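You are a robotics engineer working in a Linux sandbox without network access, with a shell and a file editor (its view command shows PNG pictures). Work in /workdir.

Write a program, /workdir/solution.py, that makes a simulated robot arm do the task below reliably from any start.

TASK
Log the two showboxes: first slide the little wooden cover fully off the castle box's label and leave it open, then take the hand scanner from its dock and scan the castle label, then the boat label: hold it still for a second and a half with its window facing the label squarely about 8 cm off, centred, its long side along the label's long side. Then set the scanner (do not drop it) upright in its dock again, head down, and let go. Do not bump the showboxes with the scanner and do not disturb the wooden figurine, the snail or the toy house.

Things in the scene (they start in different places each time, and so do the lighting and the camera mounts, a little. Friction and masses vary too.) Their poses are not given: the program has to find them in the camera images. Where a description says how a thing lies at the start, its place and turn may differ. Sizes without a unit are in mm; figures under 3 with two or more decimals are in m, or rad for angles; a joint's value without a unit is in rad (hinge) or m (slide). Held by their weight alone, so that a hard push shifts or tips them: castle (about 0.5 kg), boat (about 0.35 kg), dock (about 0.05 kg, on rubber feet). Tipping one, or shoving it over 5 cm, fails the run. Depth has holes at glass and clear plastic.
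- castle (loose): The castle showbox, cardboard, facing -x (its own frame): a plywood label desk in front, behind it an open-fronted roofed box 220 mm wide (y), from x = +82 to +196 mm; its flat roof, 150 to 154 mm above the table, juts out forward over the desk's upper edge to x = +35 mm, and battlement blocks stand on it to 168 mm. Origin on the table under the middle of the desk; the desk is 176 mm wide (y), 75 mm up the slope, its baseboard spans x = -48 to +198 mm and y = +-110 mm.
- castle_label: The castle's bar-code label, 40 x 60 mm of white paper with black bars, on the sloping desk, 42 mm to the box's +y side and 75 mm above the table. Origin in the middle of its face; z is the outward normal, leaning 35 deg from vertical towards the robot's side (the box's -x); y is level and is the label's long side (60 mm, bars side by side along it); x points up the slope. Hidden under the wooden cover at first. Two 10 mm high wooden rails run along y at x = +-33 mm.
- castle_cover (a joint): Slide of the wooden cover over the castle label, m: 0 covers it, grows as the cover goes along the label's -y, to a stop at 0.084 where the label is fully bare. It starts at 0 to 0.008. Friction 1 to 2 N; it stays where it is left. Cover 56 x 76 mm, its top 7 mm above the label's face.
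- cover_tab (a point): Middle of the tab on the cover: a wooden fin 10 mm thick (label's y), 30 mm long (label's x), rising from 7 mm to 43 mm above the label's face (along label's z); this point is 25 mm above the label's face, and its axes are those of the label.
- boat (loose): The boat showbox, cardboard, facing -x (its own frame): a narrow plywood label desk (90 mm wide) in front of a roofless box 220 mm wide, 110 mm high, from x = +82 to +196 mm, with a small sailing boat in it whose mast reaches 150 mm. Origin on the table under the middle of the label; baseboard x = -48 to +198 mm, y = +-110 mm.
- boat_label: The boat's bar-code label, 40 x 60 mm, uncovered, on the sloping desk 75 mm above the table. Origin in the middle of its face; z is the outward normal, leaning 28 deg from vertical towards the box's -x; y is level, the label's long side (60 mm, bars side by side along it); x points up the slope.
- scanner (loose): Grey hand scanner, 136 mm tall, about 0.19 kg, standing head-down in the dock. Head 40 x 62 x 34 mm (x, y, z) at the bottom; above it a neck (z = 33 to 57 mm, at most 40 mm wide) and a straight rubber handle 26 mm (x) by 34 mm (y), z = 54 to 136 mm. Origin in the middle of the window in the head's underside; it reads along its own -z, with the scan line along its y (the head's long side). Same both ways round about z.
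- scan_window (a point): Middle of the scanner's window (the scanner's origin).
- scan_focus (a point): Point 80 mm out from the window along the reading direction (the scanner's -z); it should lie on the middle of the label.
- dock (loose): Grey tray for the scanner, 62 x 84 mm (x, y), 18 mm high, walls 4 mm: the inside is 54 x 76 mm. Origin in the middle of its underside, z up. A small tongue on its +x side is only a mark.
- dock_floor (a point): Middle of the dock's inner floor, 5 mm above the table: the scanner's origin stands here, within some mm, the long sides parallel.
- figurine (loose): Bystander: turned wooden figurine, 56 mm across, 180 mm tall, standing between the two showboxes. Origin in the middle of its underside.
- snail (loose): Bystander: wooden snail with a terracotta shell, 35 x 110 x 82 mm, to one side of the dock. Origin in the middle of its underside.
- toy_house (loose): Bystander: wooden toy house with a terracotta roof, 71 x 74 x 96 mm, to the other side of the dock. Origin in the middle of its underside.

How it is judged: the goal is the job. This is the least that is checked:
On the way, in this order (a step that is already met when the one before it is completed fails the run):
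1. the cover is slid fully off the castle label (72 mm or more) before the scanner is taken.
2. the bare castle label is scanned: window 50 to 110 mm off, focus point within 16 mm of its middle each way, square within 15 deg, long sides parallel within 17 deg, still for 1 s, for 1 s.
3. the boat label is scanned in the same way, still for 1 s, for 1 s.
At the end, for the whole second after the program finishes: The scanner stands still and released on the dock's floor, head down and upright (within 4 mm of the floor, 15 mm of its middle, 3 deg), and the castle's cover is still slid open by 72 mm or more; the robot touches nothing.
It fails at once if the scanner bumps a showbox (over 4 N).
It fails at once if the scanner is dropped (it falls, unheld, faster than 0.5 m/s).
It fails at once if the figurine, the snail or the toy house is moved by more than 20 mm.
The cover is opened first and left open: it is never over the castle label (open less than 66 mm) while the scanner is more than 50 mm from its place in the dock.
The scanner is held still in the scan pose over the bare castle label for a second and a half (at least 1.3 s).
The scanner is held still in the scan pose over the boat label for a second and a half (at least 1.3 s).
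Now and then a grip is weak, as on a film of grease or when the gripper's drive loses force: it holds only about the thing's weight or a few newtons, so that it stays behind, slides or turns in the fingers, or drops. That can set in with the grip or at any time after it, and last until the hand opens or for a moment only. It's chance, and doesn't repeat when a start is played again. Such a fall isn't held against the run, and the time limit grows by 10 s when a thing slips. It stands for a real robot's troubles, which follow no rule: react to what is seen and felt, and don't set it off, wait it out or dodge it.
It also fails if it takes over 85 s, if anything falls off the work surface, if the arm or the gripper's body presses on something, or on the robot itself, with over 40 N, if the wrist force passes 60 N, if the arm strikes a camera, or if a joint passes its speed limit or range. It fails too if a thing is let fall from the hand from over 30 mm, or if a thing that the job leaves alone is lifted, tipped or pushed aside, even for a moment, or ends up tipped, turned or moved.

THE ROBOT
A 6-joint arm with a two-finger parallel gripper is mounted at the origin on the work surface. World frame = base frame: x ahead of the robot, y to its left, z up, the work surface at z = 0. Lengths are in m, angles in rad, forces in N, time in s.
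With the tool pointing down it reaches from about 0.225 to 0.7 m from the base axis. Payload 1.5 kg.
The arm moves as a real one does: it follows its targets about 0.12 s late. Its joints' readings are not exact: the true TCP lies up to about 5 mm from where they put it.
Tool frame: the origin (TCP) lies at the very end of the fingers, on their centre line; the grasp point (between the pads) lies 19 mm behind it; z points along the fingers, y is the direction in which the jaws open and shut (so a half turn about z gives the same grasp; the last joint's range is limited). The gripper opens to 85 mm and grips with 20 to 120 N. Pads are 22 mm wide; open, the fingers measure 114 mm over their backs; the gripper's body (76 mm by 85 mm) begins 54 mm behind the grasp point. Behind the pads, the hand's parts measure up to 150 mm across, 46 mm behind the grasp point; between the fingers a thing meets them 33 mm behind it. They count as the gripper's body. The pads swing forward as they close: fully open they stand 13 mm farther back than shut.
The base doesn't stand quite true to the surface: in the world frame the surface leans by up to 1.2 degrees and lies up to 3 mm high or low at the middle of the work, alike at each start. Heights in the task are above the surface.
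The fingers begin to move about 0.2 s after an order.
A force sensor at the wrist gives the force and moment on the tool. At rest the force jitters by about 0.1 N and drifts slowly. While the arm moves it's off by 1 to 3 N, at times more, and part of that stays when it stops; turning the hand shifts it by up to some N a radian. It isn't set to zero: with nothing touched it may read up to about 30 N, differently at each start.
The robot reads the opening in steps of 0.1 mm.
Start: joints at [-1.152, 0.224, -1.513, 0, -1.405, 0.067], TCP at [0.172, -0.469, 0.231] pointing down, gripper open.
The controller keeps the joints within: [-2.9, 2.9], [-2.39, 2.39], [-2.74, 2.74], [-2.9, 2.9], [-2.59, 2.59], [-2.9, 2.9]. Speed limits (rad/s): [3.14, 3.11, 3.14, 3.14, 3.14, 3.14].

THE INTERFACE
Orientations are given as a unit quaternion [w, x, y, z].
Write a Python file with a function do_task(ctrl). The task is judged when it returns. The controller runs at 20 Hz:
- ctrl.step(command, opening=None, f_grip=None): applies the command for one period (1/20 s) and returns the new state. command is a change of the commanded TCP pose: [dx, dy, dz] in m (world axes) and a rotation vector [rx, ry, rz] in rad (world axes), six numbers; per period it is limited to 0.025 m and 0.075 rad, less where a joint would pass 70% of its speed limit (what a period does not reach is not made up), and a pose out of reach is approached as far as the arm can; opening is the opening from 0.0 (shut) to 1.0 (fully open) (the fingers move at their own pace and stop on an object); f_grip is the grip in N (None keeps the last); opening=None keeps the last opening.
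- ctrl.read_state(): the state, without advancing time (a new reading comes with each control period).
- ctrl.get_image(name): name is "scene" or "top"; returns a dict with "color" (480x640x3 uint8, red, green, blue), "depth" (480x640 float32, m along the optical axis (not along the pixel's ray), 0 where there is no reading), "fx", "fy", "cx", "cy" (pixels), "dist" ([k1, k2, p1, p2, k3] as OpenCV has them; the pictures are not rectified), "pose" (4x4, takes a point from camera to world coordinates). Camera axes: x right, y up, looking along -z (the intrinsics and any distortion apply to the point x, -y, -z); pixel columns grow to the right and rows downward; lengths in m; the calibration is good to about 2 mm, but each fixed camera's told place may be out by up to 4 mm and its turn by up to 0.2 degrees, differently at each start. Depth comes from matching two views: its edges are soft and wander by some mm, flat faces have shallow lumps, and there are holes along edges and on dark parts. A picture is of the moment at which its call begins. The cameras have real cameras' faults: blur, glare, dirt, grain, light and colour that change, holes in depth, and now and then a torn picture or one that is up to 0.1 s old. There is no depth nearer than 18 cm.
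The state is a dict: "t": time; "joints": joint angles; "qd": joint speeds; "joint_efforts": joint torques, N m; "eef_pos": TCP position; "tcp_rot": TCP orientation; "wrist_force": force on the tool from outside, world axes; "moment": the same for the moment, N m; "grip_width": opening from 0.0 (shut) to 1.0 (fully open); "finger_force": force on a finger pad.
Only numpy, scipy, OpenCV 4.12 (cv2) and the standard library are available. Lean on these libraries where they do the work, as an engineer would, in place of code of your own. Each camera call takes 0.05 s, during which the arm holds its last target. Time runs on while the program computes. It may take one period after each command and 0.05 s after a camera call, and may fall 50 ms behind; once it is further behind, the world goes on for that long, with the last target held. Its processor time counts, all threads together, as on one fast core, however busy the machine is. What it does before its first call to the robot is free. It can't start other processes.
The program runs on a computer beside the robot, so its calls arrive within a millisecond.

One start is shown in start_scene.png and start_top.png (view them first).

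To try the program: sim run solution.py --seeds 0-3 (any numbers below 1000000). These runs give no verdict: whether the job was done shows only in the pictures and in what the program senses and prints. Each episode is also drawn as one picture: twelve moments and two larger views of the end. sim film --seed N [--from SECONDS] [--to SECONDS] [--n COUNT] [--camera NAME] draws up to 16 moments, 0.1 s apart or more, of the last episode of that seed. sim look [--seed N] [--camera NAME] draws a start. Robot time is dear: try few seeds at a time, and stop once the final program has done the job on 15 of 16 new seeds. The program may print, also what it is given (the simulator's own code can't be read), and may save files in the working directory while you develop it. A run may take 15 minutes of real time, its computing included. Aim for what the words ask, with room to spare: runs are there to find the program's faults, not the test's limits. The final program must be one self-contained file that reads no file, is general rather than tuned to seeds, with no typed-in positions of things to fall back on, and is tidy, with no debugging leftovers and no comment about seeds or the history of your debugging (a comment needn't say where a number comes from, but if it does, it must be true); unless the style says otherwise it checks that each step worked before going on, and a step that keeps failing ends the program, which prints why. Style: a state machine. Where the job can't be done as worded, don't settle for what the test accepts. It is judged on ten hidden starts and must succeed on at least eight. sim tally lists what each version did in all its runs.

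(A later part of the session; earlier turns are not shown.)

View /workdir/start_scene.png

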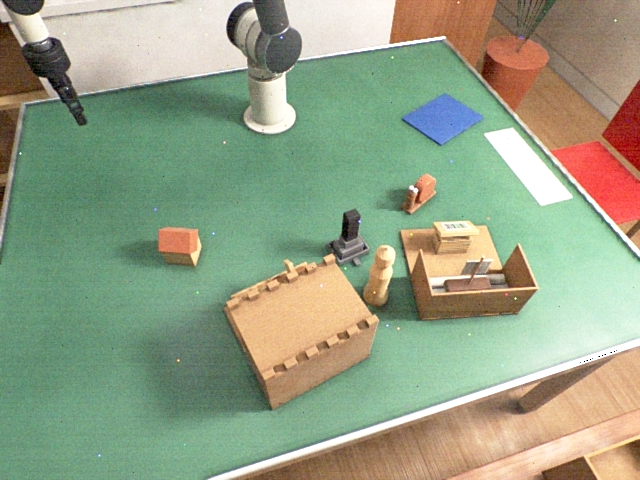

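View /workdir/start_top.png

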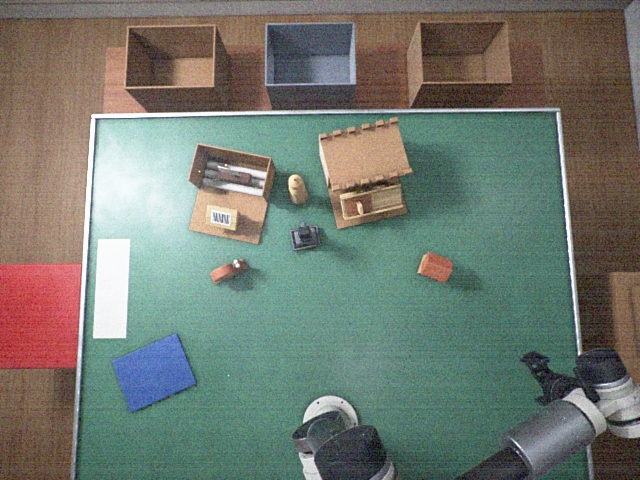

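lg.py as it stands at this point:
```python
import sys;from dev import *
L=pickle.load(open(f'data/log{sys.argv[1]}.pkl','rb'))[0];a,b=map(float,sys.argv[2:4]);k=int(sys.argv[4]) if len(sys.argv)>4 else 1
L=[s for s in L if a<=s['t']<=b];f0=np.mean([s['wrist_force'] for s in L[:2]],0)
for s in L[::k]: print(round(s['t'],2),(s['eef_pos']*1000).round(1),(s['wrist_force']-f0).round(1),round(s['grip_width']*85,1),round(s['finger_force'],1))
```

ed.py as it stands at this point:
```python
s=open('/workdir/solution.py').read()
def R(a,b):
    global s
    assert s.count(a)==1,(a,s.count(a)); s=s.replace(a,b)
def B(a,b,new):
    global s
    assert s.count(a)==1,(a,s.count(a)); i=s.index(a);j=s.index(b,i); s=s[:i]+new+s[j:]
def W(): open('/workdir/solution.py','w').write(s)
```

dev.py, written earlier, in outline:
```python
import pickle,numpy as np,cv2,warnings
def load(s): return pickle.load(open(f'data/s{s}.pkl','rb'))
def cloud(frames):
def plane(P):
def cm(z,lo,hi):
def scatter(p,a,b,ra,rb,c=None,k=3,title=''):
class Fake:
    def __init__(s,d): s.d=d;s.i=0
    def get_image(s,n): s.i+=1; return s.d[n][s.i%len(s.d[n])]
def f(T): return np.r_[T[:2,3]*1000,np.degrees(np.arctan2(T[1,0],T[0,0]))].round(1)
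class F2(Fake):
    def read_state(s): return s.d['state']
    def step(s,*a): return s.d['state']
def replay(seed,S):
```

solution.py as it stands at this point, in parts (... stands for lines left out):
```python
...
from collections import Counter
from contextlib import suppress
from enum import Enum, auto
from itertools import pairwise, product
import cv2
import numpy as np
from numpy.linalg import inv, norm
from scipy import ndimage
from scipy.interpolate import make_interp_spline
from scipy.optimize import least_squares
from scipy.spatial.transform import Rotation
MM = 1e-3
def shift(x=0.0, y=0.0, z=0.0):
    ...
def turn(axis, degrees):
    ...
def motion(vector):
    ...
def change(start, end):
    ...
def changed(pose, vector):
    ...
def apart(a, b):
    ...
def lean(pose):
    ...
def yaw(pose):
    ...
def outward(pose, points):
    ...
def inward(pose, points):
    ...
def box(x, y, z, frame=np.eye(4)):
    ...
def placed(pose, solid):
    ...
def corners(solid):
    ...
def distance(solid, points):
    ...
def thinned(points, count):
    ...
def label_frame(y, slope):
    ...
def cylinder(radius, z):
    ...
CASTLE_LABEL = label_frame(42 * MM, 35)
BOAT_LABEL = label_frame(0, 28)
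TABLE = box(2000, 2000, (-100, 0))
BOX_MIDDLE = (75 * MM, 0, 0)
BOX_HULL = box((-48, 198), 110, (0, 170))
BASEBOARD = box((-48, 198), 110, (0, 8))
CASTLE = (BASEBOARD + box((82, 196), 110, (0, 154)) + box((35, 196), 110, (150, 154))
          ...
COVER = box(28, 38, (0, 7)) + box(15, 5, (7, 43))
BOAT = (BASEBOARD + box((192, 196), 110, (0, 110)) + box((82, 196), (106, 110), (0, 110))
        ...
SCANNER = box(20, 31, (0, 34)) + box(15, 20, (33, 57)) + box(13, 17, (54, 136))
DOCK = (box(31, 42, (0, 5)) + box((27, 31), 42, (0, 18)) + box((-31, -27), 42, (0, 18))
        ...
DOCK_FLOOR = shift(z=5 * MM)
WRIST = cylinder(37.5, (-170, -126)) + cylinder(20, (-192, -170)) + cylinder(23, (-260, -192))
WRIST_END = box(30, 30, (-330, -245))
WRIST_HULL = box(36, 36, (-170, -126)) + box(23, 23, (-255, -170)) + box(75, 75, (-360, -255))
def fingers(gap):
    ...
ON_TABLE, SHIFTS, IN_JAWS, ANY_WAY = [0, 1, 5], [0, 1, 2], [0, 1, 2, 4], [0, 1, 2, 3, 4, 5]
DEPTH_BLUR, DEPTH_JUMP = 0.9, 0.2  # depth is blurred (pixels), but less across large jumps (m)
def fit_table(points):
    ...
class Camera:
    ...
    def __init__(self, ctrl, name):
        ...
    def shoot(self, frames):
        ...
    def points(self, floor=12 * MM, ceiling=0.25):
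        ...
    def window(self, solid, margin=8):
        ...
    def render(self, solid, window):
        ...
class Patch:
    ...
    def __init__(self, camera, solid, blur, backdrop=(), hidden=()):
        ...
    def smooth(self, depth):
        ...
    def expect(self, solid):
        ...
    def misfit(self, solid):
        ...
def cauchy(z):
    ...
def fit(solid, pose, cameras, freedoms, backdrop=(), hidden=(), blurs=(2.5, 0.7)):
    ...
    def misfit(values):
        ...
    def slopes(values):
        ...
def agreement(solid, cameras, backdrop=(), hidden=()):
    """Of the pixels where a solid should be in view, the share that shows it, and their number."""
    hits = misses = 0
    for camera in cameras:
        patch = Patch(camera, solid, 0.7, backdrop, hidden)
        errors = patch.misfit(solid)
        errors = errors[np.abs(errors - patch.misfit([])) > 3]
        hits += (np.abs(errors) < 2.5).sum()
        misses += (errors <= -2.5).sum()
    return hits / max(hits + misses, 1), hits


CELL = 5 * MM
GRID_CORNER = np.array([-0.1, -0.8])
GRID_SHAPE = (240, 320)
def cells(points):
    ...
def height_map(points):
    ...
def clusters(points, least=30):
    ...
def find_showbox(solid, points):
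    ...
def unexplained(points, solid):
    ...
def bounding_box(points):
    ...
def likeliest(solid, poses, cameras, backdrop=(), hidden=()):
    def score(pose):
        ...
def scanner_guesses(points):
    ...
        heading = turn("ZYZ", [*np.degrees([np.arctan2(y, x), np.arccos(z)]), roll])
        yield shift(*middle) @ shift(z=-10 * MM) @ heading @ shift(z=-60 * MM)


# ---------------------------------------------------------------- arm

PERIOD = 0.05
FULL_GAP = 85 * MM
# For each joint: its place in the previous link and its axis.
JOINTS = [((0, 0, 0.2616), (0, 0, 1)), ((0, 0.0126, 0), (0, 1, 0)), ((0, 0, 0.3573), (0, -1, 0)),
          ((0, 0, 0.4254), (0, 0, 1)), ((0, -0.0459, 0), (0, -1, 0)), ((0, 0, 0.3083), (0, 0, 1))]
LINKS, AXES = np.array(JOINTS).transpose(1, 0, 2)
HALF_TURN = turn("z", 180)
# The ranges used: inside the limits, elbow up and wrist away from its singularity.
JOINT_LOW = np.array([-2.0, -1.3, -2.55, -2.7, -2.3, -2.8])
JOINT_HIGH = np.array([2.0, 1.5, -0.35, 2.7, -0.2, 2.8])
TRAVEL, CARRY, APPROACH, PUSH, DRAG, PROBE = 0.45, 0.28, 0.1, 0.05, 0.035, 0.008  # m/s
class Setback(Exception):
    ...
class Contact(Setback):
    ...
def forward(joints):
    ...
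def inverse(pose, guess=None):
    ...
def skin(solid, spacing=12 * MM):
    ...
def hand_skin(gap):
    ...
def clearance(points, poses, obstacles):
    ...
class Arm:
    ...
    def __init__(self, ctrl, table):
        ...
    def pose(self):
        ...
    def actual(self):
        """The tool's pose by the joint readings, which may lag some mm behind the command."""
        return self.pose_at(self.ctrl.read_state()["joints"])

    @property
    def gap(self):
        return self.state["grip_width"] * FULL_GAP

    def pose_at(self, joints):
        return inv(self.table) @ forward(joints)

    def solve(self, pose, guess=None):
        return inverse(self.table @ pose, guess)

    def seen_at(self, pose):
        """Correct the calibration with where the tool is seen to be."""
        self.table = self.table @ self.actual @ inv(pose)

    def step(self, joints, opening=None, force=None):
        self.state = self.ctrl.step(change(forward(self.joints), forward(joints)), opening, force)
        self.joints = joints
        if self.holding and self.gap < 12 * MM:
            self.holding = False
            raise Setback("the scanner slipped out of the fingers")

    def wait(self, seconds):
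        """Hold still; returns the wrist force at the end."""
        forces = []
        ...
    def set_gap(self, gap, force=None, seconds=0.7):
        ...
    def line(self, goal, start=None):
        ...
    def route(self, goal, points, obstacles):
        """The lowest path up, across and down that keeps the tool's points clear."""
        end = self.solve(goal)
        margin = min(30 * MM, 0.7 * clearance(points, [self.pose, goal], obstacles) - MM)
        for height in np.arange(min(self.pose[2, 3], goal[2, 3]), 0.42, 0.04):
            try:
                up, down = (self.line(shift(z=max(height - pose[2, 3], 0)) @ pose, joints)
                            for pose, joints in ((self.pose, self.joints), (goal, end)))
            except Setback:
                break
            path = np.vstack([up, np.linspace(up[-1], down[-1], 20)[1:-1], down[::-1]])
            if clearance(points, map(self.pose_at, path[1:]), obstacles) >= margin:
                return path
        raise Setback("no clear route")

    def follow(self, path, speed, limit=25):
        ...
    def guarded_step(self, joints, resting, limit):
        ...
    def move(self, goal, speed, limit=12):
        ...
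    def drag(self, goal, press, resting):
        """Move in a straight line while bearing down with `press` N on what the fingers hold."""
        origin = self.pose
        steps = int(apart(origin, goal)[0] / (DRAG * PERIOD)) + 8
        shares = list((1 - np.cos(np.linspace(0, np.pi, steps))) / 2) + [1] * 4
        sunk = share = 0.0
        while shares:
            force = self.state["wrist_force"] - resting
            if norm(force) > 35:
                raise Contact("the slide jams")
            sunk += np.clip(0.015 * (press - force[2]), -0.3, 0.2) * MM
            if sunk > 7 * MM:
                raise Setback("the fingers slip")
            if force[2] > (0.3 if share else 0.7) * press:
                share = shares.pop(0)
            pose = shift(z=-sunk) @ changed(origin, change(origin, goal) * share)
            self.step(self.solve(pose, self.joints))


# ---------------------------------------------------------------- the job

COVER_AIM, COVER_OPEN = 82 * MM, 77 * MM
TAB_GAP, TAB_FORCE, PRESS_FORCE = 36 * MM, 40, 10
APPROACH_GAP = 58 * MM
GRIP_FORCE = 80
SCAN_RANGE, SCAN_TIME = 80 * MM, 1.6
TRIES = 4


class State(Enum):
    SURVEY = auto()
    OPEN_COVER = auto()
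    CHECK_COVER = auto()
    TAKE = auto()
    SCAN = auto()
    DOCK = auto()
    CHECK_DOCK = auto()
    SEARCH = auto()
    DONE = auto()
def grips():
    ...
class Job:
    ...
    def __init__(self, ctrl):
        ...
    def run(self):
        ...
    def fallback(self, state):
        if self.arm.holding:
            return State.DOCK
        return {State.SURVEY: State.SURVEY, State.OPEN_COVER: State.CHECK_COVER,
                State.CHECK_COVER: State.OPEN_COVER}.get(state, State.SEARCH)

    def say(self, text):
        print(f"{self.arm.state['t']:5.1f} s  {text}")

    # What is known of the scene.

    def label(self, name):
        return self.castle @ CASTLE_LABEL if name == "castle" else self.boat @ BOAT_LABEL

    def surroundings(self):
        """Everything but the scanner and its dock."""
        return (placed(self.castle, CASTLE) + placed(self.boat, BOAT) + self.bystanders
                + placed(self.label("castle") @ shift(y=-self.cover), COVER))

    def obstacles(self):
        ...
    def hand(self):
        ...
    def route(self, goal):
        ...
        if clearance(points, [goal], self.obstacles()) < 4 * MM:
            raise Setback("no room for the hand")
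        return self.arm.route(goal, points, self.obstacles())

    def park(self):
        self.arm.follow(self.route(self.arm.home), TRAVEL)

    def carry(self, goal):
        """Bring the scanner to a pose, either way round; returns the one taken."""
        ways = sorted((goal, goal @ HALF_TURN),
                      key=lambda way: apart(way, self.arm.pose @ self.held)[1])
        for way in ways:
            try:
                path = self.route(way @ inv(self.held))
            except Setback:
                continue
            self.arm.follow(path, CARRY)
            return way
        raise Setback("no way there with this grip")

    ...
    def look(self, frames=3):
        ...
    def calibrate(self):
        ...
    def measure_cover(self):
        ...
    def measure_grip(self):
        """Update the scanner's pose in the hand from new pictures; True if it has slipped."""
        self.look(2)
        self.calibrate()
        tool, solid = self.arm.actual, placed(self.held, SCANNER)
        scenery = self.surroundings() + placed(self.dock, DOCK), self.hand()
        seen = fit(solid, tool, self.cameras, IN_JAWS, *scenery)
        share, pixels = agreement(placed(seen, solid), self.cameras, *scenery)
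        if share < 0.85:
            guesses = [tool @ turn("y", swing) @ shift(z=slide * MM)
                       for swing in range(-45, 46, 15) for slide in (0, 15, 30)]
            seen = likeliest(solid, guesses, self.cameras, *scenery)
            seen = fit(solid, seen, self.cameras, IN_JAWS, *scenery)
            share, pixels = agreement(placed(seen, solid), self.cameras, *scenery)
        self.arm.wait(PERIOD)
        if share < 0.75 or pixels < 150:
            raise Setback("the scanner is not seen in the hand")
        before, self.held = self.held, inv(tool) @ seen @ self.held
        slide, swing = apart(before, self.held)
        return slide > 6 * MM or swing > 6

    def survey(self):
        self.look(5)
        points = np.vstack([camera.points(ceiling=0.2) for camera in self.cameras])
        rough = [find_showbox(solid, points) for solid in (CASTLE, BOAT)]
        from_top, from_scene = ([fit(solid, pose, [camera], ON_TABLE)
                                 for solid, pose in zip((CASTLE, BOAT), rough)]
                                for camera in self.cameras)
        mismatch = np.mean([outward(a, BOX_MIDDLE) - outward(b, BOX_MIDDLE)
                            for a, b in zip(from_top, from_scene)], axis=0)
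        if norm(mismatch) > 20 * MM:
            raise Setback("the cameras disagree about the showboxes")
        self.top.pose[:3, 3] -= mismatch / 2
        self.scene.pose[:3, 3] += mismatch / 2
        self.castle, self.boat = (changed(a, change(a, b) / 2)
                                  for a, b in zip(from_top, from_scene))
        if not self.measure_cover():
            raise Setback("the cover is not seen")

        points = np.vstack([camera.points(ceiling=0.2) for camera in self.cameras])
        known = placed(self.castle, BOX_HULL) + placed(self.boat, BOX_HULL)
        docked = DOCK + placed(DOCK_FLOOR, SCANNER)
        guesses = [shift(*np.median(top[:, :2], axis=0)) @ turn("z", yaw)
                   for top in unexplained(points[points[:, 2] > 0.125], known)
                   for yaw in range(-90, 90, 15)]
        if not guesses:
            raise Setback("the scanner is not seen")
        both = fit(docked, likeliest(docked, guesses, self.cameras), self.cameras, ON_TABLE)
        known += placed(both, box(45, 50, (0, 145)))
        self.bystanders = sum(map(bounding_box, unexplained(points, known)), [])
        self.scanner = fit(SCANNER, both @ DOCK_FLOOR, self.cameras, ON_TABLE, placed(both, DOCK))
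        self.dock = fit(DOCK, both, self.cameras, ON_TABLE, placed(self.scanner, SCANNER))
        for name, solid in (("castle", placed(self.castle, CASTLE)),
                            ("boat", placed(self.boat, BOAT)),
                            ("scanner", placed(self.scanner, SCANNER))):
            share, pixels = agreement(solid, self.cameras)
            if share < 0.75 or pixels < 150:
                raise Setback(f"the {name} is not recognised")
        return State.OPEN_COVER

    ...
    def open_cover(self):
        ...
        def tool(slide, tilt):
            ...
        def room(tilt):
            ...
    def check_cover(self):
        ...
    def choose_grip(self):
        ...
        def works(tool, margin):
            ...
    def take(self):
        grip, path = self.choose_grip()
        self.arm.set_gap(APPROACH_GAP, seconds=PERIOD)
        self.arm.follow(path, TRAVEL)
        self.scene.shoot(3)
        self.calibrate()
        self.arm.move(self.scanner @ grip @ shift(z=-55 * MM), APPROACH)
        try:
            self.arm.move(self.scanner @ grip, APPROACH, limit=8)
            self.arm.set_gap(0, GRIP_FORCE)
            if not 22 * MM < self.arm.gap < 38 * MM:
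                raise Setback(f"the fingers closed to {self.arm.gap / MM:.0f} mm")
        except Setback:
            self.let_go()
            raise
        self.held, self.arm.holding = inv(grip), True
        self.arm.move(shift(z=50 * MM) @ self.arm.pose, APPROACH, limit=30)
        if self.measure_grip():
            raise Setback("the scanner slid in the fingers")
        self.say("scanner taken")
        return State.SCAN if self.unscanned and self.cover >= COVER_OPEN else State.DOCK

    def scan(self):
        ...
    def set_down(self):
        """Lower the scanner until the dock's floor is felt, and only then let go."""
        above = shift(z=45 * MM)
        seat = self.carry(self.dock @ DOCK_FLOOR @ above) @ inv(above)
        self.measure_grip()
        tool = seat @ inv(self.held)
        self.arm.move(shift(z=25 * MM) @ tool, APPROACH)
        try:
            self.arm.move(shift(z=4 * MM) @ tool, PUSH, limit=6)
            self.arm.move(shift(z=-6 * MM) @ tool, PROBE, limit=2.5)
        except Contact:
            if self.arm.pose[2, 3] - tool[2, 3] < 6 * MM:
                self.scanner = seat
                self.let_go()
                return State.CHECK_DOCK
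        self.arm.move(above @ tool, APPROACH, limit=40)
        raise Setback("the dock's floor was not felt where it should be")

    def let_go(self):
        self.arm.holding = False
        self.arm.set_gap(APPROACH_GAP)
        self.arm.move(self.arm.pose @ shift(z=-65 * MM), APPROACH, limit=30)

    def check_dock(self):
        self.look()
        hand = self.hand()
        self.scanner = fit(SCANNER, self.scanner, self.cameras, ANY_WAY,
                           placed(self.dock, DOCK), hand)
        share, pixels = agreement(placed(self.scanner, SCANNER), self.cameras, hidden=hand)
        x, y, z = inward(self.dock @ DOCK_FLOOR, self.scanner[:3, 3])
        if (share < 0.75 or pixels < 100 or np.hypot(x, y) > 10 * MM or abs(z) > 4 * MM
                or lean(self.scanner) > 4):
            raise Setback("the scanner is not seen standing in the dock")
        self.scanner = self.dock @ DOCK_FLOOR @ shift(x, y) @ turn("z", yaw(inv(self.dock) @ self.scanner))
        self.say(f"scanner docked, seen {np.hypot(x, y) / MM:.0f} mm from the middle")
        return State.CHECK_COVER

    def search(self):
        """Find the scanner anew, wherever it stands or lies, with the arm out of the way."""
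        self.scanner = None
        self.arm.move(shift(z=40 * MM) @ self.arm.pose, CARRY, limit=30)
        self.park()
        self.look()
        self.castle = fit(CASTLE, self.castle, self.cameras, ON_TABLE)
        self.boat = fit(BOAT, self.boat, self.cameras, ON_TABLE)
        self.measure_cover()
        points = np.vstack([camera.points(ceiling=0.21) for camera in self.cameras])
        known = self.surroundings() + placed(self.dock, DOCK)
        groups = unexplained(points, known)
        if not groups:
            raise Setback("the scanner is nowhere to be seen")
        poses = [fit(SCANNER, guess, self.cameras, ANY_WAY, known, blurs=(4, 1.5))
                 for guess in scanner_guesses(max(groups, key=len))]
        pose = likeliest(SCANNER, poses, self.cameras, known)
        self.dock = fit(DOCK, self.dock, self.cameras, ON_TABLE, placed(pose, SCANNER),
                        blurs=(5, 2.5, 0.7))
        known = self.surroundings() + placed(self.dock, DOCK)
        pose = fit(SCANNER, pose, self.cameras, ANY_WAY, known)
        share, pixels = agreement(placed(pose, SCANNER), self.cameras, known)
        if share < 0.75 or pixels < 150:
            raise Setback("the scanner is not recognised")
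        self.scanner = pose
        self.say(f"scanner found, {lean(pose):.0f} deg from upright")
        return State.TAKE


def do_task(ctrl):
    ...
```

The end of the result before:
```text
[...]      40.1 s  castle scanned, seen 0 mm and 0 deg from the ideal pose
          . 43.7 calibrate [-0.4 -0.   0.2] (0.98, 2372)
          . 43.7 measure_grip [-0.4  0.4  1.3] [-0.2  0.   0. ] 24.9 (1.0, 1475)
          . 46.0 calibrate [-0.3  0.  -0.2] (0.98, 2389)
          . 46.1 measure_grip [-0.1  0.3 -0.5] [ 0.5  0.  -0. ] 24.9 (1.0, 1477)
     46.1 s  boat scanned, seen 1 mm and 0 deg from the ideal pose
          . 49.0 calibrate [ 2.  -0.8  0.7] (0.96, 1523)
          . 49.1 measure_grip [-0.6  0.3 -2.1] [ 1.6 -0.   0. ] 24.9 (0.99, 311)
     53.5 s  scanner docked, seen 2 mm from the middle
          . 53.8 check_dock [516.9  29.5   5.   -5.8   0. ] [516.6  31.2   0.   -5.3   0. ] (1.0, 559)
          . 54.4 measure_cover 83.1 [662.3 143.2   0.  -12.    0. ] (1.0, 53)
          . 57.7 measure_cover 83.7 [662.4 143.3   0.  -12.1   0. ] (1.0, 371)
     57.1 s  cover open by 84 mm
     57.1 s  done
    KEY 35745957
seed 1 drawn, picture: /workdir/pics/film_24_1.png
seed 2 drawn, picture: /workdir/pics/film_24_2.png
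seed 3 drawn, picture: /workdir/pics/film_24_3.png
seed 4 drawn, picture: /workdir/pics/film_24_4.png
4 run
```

```bash
cd /workdir; python3 lg.py 4 17.5 23.5 3; echo; python3 lg.py 1 5.5 10.6 3; sim film --seed 3 --from 20.5 --to 28 --n 4 --camera top; sim tally
```

View /workdir/pics/film_24_4.png

```text
17.52 [520.6  34.6  93.7] [0. 0. 0.] 58.0 0.0
17.67 [520.6  34.6  93.7] [ 0.1  0.  -0. ] 58.0 0.0
17.82 [520.6  34.6  93.7] [ 0.1 -0.1 -0.1] 37.4 0.0
17.97 [520.7  34.6  93.8] [-1.   1.2  6.4] 24.9 77.6
18.12 [520.7  34.6  93.7] [ 0.7 -0.1 -1.2] 24.8 78.2
18.27 [520.7  34.5  93.7] [-0.  -0.2 -0.7] 25.7 10.7
18.42 [520.6  34.3  93.8] [ 0.9 -0.3 -1. ] 25.7 10.4
18.57 [517.3  33.8 102. ] [-1.9  0.2 -2.3] 25.7 10.3
18.72 [520.   34.1 120.8] [ 0.1 -0.6 -2. ] 24.2 78.5
18.87 [520.6  34.1 136.1] [-0.2 -0.5 -1.9] 24.2 78.5
19.02 [520.7  34.1 143.5] [ 0.1 -0.1 -1.6] 24.2 78.5
19.17 [520.3  34.  143.9] [-0.  -0.2 -2.2] 24.2 78.5
19.59 [520.2  34.  144.1] [-0.1 -0.7 -2.2] 24.2 78.5
19.74 [520.2  35.  148.7] [-0.8 -0.7 -3. ] 24.2 78.5
19.89 [520.8  34.9 156.2] [ 0.5 -0.6 -1.9] 24.2 78.5
20.04 [520.8  34.7 162.9] [ 0.7 -0.4 -1.8] 24.2 78.5
20.19 [520.9  34.7 164.7] [-0.1 -0.1 -2.1] 24.2 78.5
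20.59 [520.8  34.6 164.7] [ 0.  -0.1 -2.1] 24.2 78.5
20.74 [522.3  34.9 164.2] [-0.1 -0.4 -1.5] 24.2 78.5
20.89 [521.9  35.  152.2] [ 0.  -0.4 -2.6] 24.2 78.5
21.04 [520.4  33.5 143.6] [-0.8 -0.2 -2.6] 24.2 78.5
21.19 [520.9  33.1 143.1] [-0.3 -0.  -2. ] 24.2 78.5
21.34 [521.   33.  141.7] [-0.2  0.2 -2. ] 24.2 78.5
21.49 [520.8  32.8 135.7] [-0.9  0.7 -1.6] 24.2 78.5
21.64 [520.6  32.7 127.9] [ 0.  -0.2 -2.2] 24.2 78.5
21.79 [520.5  32.6 122.4] [-0.2 -0.2 -2. ] 24.2 78.5
21.94 [520.6  32.6 121.2] [-0.1 -0.2 -1.6] 24.2 78.5
22.09 [520.7  32.6 121.2] [ 0.  -0.2 -2. ] 24.2 78.5
22.24 [521.   32.7 121.2] [ 0.1 -0.  -2.1] 24.2 78.5
22.39 [520.7  32.6 119.9] [ 0.6 -0.  -1.9] 24.2 78.5
22.54 [520.6  32.6 118.4] [ 0.1  0.  -2.1] 24.2 78.5
22.69 [520.7  32.7 117.4] [ 0.1 -0.3 -2.1] 24.2 78.5
22.84 [520.7  32.6 117.1] [-1.4  0.5  4.9] 24.2 79.3
22.99 [520.7  32.4 117.2] [-1.2  1.2  7. ] 24.2 79.6
23.14 [520.7  32.4 117.2] [-1.1  1.1  7.1] 24.2 79.6
23.29 [520.7  32.3 117.1] [0.2 0.3 0.6] 37.5 0.0
23.44 [520.6  32.4 117. ] [-0.1 -0.2  0. ] 57.6 0.0

5.52 [ 606.3 -284.7   95. ] [-0.  -0.1 -0. ] 36.0 0.0
5.67 [ 606.3 -284.7   94.9] [-0.2 -0.1 -0.1] 36.0 0.0
5.82 [ 606.3 -284.7   94.9] [-0.1 -0.  -0.1] 36.0 0.0
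5.97 [ 606.3 -284.7   94.9] [-0.2  0.  -0.2] 15.3 0.0
6.12 [ 606.3 -284.8   95. ] [-1.3 -0.1  2.5] 9.2 41.2
6.27 [ 606.3 -284.8   95. ] [-1.3 -0.1  2.4] 9.2 41.2
6.42 [ 606.3 -284.8   95. ] [-1.3 -0.2  2.5] 9.2 41.2
6.57 [ 606.4 -284.8   95. ] [-2.   0.2  1.1] 9.2 41.1
6.72 [ 606.6 -284.8   95. ] [-1.4  0.1 -0.8] 9.2 40.8
6.87 [ 606.7 -284.9   95.1] [-0.5  0.3 -3.1] 9.2 40.5
7.02 [ 607.  -285.    95.1] [-0.2  0.1 -3. ] 9.2 40.4
7.17 [ 607.3 -285.1   94.9] [-4.   0.6  7.3] 9.2 42.0
7.32 [ 607.4 -285.1   94.9] [-4.4  0.3  8.7] 9.2 42.2
7.47 [ 607.7 -285.3   94.9] [-4.6  0.2  9.9] 9.2 42.4
7.62 [ 609.1 -286.3   95. ] [-5.   0.4  8.9] 9.2 42.3
7.77 [ 610.7 -289.5   95.1] [-4.3  0.1  8.9] 9.2 42.1
7.92 [ 611.8 -293.5   95.1] [-4.9  0.4  8.7] 9.2 42.2
8.07 [ 613.3 -298.5   95.3] [-4.9  1.7  7.9] 9.2 42.1
8.22 [ 614.9 -304.2   95.3] [-3.9  1.3  7. ] 9.2 42.1
8.37 [ 616.6 -310.6   95.5] [-4.4  0.8  8.4] 9.2 42.1
8.52 [ 618.2 -317.6   95.6] [-5.   0.8  8.7] 9.2 42.1
8.67 [ 619.8 -324.7   95.7] [-5.5  0.9  8.7] 9.2 42.2
8.82 [ 621.3 -331.5   95.9] [-4.2  0.1  8.9] 9.2 42.3
8.97 [ 623.  -337.8   96. ] [-4.8  0.3  9. ] 9.2 42.3
9.12 [ 624.3 -343.5   96.1] [-4.8  0.5  9.7] 9.2 42.3
9.27 [ 625.4 -348.3   96.2] [-4.7  0.8  9.5] 9.2 42.4
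9.42 [ 626.3 -352.1   96.3] [-4.9  0.8  9.5] 9.2 42.4
9.57 [ 627.  -354.8   96.4] [-4.7  0.7 10.2] 9.2 42.4
9.72 [ 627.3 -356.    96.3] [-4.7  0.4 10.1] 9.2 42.4
9.87 [ 627.3 -356.3   96.4] [-4.7  0.4  9.9] 9.2 42.4
10.02 [ 627.3 -356.3   96.4] [-4.7  0.5  9.9] 9.2 42.4
10.17 [ 626.9 -356.1   95.1] [-0.1  0.2  0.4] 22.5 0.0
10.32 [ 625.1 -356.2   93.6] [ 0.5 -0.3 -0.3] 36.0 0.0
10.47 [ 624.  -357.    93.3] [ 0.2 -0.  -0.1] 36.0 0.0
picture: /workdir/pics/part_0_3.png
version 1, cap.py: 2 runs, on seeds 0-1; peak wrist force 0 N, highest fall 0 mm, largest shift of a thing to be left alone 0 mm
version 2, cap.py: 14 runs, on seeds 2-15; peak wrist force 0 N, highest fall 0 mm, largest shift of a thing to be left alone 0 mm
version 3, cal.py: 1 runs, on seeds 1; peak wrist force 1 N, highest fall 0 mm, largest shift of a thing to be left alone 0 mm
version 4, dbg.py: 2 runs, on seeds 0-1; peak wrist force 3 N, highest fall 0 mm, largest shift of a thing to be left alone 0 mm
version 5, dbg.py: 1 runs, on seeds 0; peak wrist force 21 N, highest fall 0 mm, largest shift of a thing to be left alone 0 mm
version 6, dbg.py: 4 runs, on seeds 1-4; peak wrist force 23 N, highest fall 0 mm, largest shift of a thing to be left alone 0 mm
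The program as it stands hasn't run.
```

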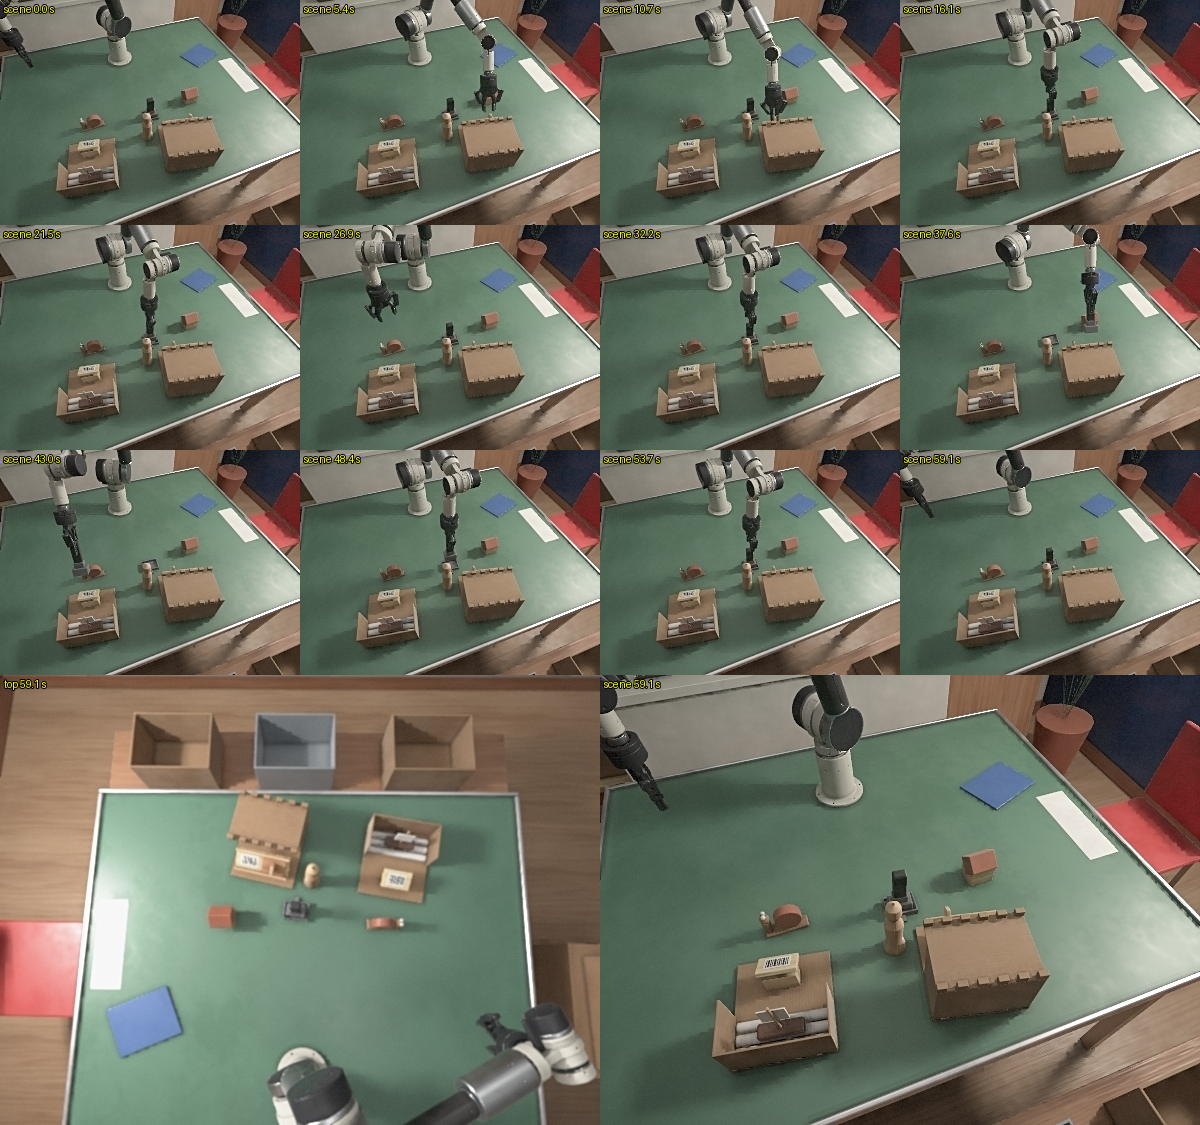

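```bash
cd /workdir; python3 - <<'E'
from ed import *
B('        sunk = share = 0.0','\n\n# -----','''        way = change(origin, goal)
        across = np.eye(3) - np.outer(way[:3], way[:3]) / (way[:3] @ way[:3])
        give, share = np.zeros(3), 0.0
        while shares:
            force = self.state["wrist_force"] - resting
            if norm(force) > 35:
                raise Contact("the slide jams")
            give += np.clip(0.018 * across @ (force - [0, 0, press]), -0.25, 0.25) * MM
            if norm(give) > 10 * MM:
                raise Setback("the fingers slip")
            if force[2] > (0.3 if share else 0.6) * press:
                share = shares.pop(0)
            self.step(self.solve(shift(*give) @ changed(origin, way * share), self.joints))
''')
B('        end = self.solve(goal)\n','        raise Setback("no clear route")','''        def room(path):
            return clearance(points, map(self.pose_at, path), obstacles)

        end = self.solve(goal)
        for height in np.arange(min(self.pose[2, 3], goal[2, 3]), 0.42, 0.03):
            up, down = (self.line(shift(z=max(height - pose[2, 3], 0)) @ pose, joints)
                        for pose, joints in ((self.pose, self.joints), (goal, end)))
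            across = np.linspace(up[-1], down[-1], 24)[1:-1]
            if room(across) >= 25 * MM:
                if any(room(leg) < min(8 * MM, room(leg[:1]) - 2 * MM) for leg in (up, down)):
                    break
                return np.vstack([up, across, down[::-1]])
''')
R('''    def step(self, joints, opening=None, force=None):
''','''    def step(self, joints, opening=None, force=None):
        """One control period. A grip that slackens is tightened; an empty one is a Setback."""
        if self.holding and self.slack:
            force = FULL_FORCE
''')
R('''    def pose_at(''','''    @property
    def slack(self):
        return self.state["finger_force"] < GRIP_FORCE / 2

    def pose_at(''')
R('GRIP_FORCE = 80\n','')
R('FULL_GAP = 85 * MM\n','FULL_GAP = 85 * MM\nGRIP_FORCE, FULL_FORCE = 80, 120\n')
R('82 * MM, 77 * MM','83 * MM, 76 * MM')
R('''    """Of the pixels where a solid should be in view, the share that shows it, and their number."""''','''    """How well the images bear out a solid: the share and number of its pixels that show it.

    Pixels in which something nearer hides the solid count neither for nor against it.
    """''')
R('return hits / max(hits + misses, 1), hits','return 1 - misses / max(hits + misses, 50), hits')
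R('''        if share < 0.75 or pixels < 150:
            raise Setback("the scanner is not seen in the hand")
''','''        if share < 0.75 or pixels < 150:
            return share < 0.75
''')
R('''            if not 22 * MM < self.arm.gap < 38 * MM:
                raise Setback(f"the fingers closed to {self.arm.gap / MM:.0f} mm")
''','''            if not 22 * MM < self.arm.gap < 38 * MM:
                raise Setback(f"the fingers closed to {self.arm.gap / MM:.0f} mm")
            if self.arm.slack:
                raise Setback("the grip is weak")
''')
R('self.arm.move(shift(z=50 * MM) @ self.arm.pose, APPROACH, limit=30)','self.arm.move(shift(z=22 * MM) @ self.arm.pose, APPROACH, limit=30)')
B('        above = shift(z=45 * MM)\n','    def let_go','''        seat, above = self.dock @ DOCK_FLOOR, shift(z=30 * MM)
        now = self.arm.pose @ self.held
        if norm((now - seat)[:2, 3]) < 10 * MM and lean(now) < 5:
            seat = self.either_way(seat)[0]
        else:
            seat = self.carry(seat @ above) @ inv(above)
        self.measure_grip()
        tool = seat @ inv(self.held)
        height = np.clip((self.arm.pose - tool)[2, 3], 4 * MM, 22 * MM)
        try:
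            self.arm.move(shift(z=height) @ tool, PUSH)
            self.arm.move(shift(z=4 * MM) @ tool, DRAG, limit=6)
            self.arm.move(shift(z=-6 * MM) @ tool, PROBE, limit=2.5)
        except Contact:
            felt = True
        else:
            felt = False
        slipped = self.measure_grip()
        self.scanner = self.arm.actual @ self.held
        if (felt or slipped) and (self.scanner - seat)[2, 3] < 6 * MM:
            self.let_go()
            return State.CHECK_DOCK
        self.arm.move(above @ tool, APPROACH, limit=40)
        self.look()
        self.locate_dock(placed(self.arm.actual @ self.held, SCANNER) + self.hand())
        raise Setback("the dock's floor was not felt where it should be")

''')
B('        ways = sorted((goal','            try:','        for way in self.either_way(goal):\n')
R('''    def carry(self''','''    def either_way(self, pose):
        """The two ways round for the held scanner to take a pose, the nearer first."""
        return sorted((pose, pose @ HALF_TURN),
                      key=lambda way: apart(way, self.arm.pose @ self.held)[1])

    def carry(self''')
R('''    def survey(self):''','''    def locate_dock(self, others):
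        """Update the dock's pose, also if it has been knocked aside."""
        others = others + self.surroundings()
        if agreement(placed(self.dock, DOCK), self.cameras, others)[0] < 0.8:
            offsets = np.arange(-48, 49, 12) * MM
            guesses = [self.dock @ shift(x, y) @ turn("z", angle)
                       for x, y, angle in product(offsets, offsets, (-25, 0, 25))]
            self.dock = likeliest(DOCK, guesses, [self.top])
        self.dock = fit(DOCK, self.dock, self.cameras, ON_TABLE, others)

    def survey(self):''')
R('''        self.dock = fit(DOCK, self.dock, self.cameras, ON_TABLE, placed(pose, SCANNER),
                        blurs=(5, 2.5, 0.7))
''','''        self.locate_dock(placed(pose, SCANNER))
''')
R('''        self.scanner = self.dock @ DOCK_FLOOR @ shift(x, y) @ turn("z", yaw(inv(self.dock) @ self.scanner))
''','''        twist = yaw(inv(self.dock) @ self.scanner)
        self.scanner = self.dock @ DOCK_FLOOR @ shift(x, y) @ turn("z", twist)
''')
R('''from the middle")
        return State.CHECK_COVER''','''from the middle")
        return State.TAKE if self.ready_to_scan() else State.CHECK_COVER''')
R('return State.SCAN if self.unscanned and self.cover >= COVER_OPEN else State.DOCK','return State.SCAN if self.ready_to_scan() else State.DOCK')
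R('''    def surroundings(self):''','''    def ready_to_scan(self):
        return bool(self.unscanned) and self.cover >= COVER_OPEN

    def surroundings(self):''')
R('''                State.CHECK_COVER: State.OPEN_COVER}.get(state, State.SEARCH)''','''                State.CHECK_COVER: State.OPEN_COVER,
                State.TAKE: State.CHECK_DOCK}.get(state, State.SEARCH)''')
W()
E
cat > t5.py <<'E'
from dev import *
from solution import *
import time
rng=np.random.default_rng(0);res=[]
for s in range(0,16,2):
    j=Job(F2(load(s)));j.survey();j.arm.ordered_gap=APPROACH_GAP;n=0;q0=j.arm.joints
    while n<15:
        a=[j.castle@shift(-.1,.04),j.boat@shift(-.08),j.dock];i,k=rng.choice(3,2,replace=False);u=rng.random()
        p=(a[i]*u+a[k]*(1-u))[:2,3]+rng.normal(0,.04,2);h=rng.uniform(-180,180);r=rng.choice([0,0,90])
        T=shift(*p)@turn('z',h)@shift(-.06,0,.02 if r==0 else .031)@turn('YZ',[94 if r==0 else 98,r])
        if clearance(skin(SCANNER),[T],j.surroundings()+placed(j.dock,DOCK))<0: continue
        n+=1;j.scanner=T;t=time.process_time();j.arm.joints=q0;j.arm.holding=False
        try: g,path=j.choose_grip();ok=round(180-lean(g))
        except Setback: ok=-1
        dt=time.process_time()-t;sc=0
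        if ok>=0:
            j.arm.joints=j.arm.solve(shift(z=.022)@T@g);j.held=inv(g);j.arm.holding=True;j.arm.follow=lambda *a:0
            for w,G in((1,j.label('castle')@shift(z=.08)),(10,j.label('boat')@shift(z=.08)),(100,j.dock@shift(z=.035))):
                with suppress(Setback): j.carry(G);sc+=w
        res.append((r,round(h),ok,sc,round(dt,1),round(1000*clearance(skin(box(13,17,(80,110))),[T],j.surroundings()))))
print(*sorted(res),sep=' ');print(np.mean([r[2]>=0 for r in res]))
E
export OMP_NUM_THREADS=1 OPENBLAS_NUM_THREADS=1; time python3 t5.py
```

```text
(0, -177, -1, 0, 0.1, 28) (0, -177, -1, 0, 0.3, 50) (0, -176, -1, 0, 0.3, 50) (0, -168, -1, 0, 0.1, 33) (0, -156, -1, 0, 0.0, 42) (0, -153, 45, 111, 0.1, 50) (0, -152, -1, 0, 0.2, 50) (0, -151, -1, 0, 0.1, 29) (0, -151, -1, 0, 0.4, 50) (0, -150, 35, 111, 0.1, 50) (0, -135, -1, 0, 0.2, 50) (0, -128, 35, 111, 0.0, 50) (0, -125, -1, 0, 0.1, 40) (0, -120, -1, 0, 0.0, 50) (0, -113, -1, 0, 0.1, 6) (0, -112, -1, 0, 0.0, 25) (0, -112, -1, 0, 0.0, 50) (0, -112, -1, 0, 0.1, 10) (0, -109, -1, 0, 0.1, 5) (0, -100, -1, 0, 0.1, 31) (0, -100, -1, 0, 0.1, 50) (0, -94, 45, 101, 0.1, 50) (0, -92, -1, 0, 0.1, 28) (0, -92, -1, 0, 0.1, 50) (0, -83, -1, 0, 0.0, 50) (0, -83, -1, 0, 0.1, 13) (0, -66, -1, 0, 0.1, 9) (0, -65, -1, 0, 0.5, 50) (0, -63, -1, 0, 0.1, 30) (0, -62, -1, 0, 0.1, 22) (0, -62, 45, 111, 0.1, 50) (0, -61, -1, 0, 0.1, 50) (0, -59, -1, 0, 0.1, 25) (0, -34, -1, 0, 0.1, 6) (0, -33, -1, 0, 0.1, 40) (0, -30, -1, 0, 0.1, 18) (0, -24, -1, 0, 0.1, 30) (0, -21, -1, 0, 0.3, 50) (0, 4, -1, 0, 0.1, 24) (0, 10, -1, 0, 0.3, 50) (0, 12, -1, 0, 0.1, 45) (0, 17, -1, 0, 0.1, 28) (0, 20, -1, 0, 0.1, 27) (0, 22, -1, 0, 0.0, 50) (0, 24, -1, 0, 0.1, 37) (0, 33, -1, 0, 0.1, 31) (0, 34, -1, 0, 0.1, 50) (0, 39, -1, 0, 0.2, 27) (0, 46, -1, 0, 0.1, 46) (0, 54, -1, 0, 0.1, 49) (0, 54, -1, 0, 0.2, 50) (0, 55, -1, 0, 0.1, 17) (0, 55, -1, 0, 0.1, 38) (0, 68, -1, 0, 0.2, 50) (0, 69, -1, 0, 0.0, 50) (0, 69, -1, 0, 0.1, 12) (0, 73, -1,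 0, 0.3, 50) (0, 79, -1, 0, 0.2, 50) (0, 89, -1, 0, 0.3, 50) (0, 101, -1, 0, 0.3, 30) (0, 112, 35, 110, 0.1, 50) (0, 116, -1, 0, 0.0, 48) (0, 120, -1, 0, 0.3, 50) (0, 121, -1, 0, 0.2, 50) (0, 125, 45, 111, 0.2, 50) (0, 141, 35, 111, 0.1, 37) (0, 142, -1, 0, 0.1, 8) (0, 142, -1, 0, 0.2, 12) (0, 152, -1, 0, 0.1, 50) (0, 154, -1, 0, 0.0, 40) (0, 165, -1, 0, 0.2, 41) (0, 177, -1, 0, 0.2, 50) (90, -179, -1, 0, 0.3, 50) (90, -176, 35, 111, 0.1, 50) (90, -175, -1, 0, 0.4, 50) (90, -175, 35, 111, 0.1, 50) (90, -156, -1, 0, 0.1, 32) (90, -152, -1, 0, 0.1, 33) (90, -148, 35, 111, 0.1, 50) (90, -148, 45, 111, 0.2, 50) (90, -137, -1, 0, 0.1, 31) (90, -118, 35, 111, 0.1, 38) (90, -100, 70, 111, 0.2, 16) (90, -96, -1, 0, 0.0, 34) (90, -96, -1, 0, 0.1, 15) (90, -87, -1, 0, 0.1, 16) (90, -81, -1, 0, 0.1, 17) (90, -79, 70, 111, 0.1, 50) (90, -59, -1, 0, 0.1, 21) (90, -37, -1, 0, 0.1, 50) (90, -35, -1, 0, 0.1, 50) (90, -25, 70, 110, 0.1, 50) (90, -18, 70, 110, 0.1, 30) (90, -16, -1, 0, 0.1, 49) (90, -9, -1, 0, 0.1, 24) (90, -5, 70, 111, 0.1, 50) (90, -4, -1, 0, 0.1, 46) (90, -3, -1, 0, 0.1, 31) (90, -3, 70, 111, 0.1, 50) (90, 10, -1, 0, 0.2, 32) (90, 33, -1, 0, 0.1, 26) (90, 39, -1, 0, 0.1, 20) (90, 42, -1, 0, 0.1, 26) (90, 52, -1, 0, 0.1, 3) (90, 62, -1, 0, 0.0, 50) (90, 67, -1, 0, 0.1, 16) (90, 81, -1, 0, 0.1, 11) (90, 91, 55, 111, 0.1, 50) (90, 97, -1, 0, 0.0, 50) (90, 98, 35, 111, 0.2, 50) (90, 101, -1, 0, 0.1, 50) (90, 102, 55, 111, 0.2, 50) (90, 104, -1, 0, 0.0, 50) (90, 109, -1, 0, 0.0, 50) (90, 113, -1, 0, 0.1, 50) (90, 121, 70, 111, 0.3, 50) (90, 136, -1, 0, 0.1, 23) (90, 149, -1, 0, 0.1, 22) (90, 155, -1, 0, 0.3, 50) (90, 176, 70, 111, 0.5, 50)
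0.2

real	0m44.199s
user	0m43.488s
sys	0m0.303s
```

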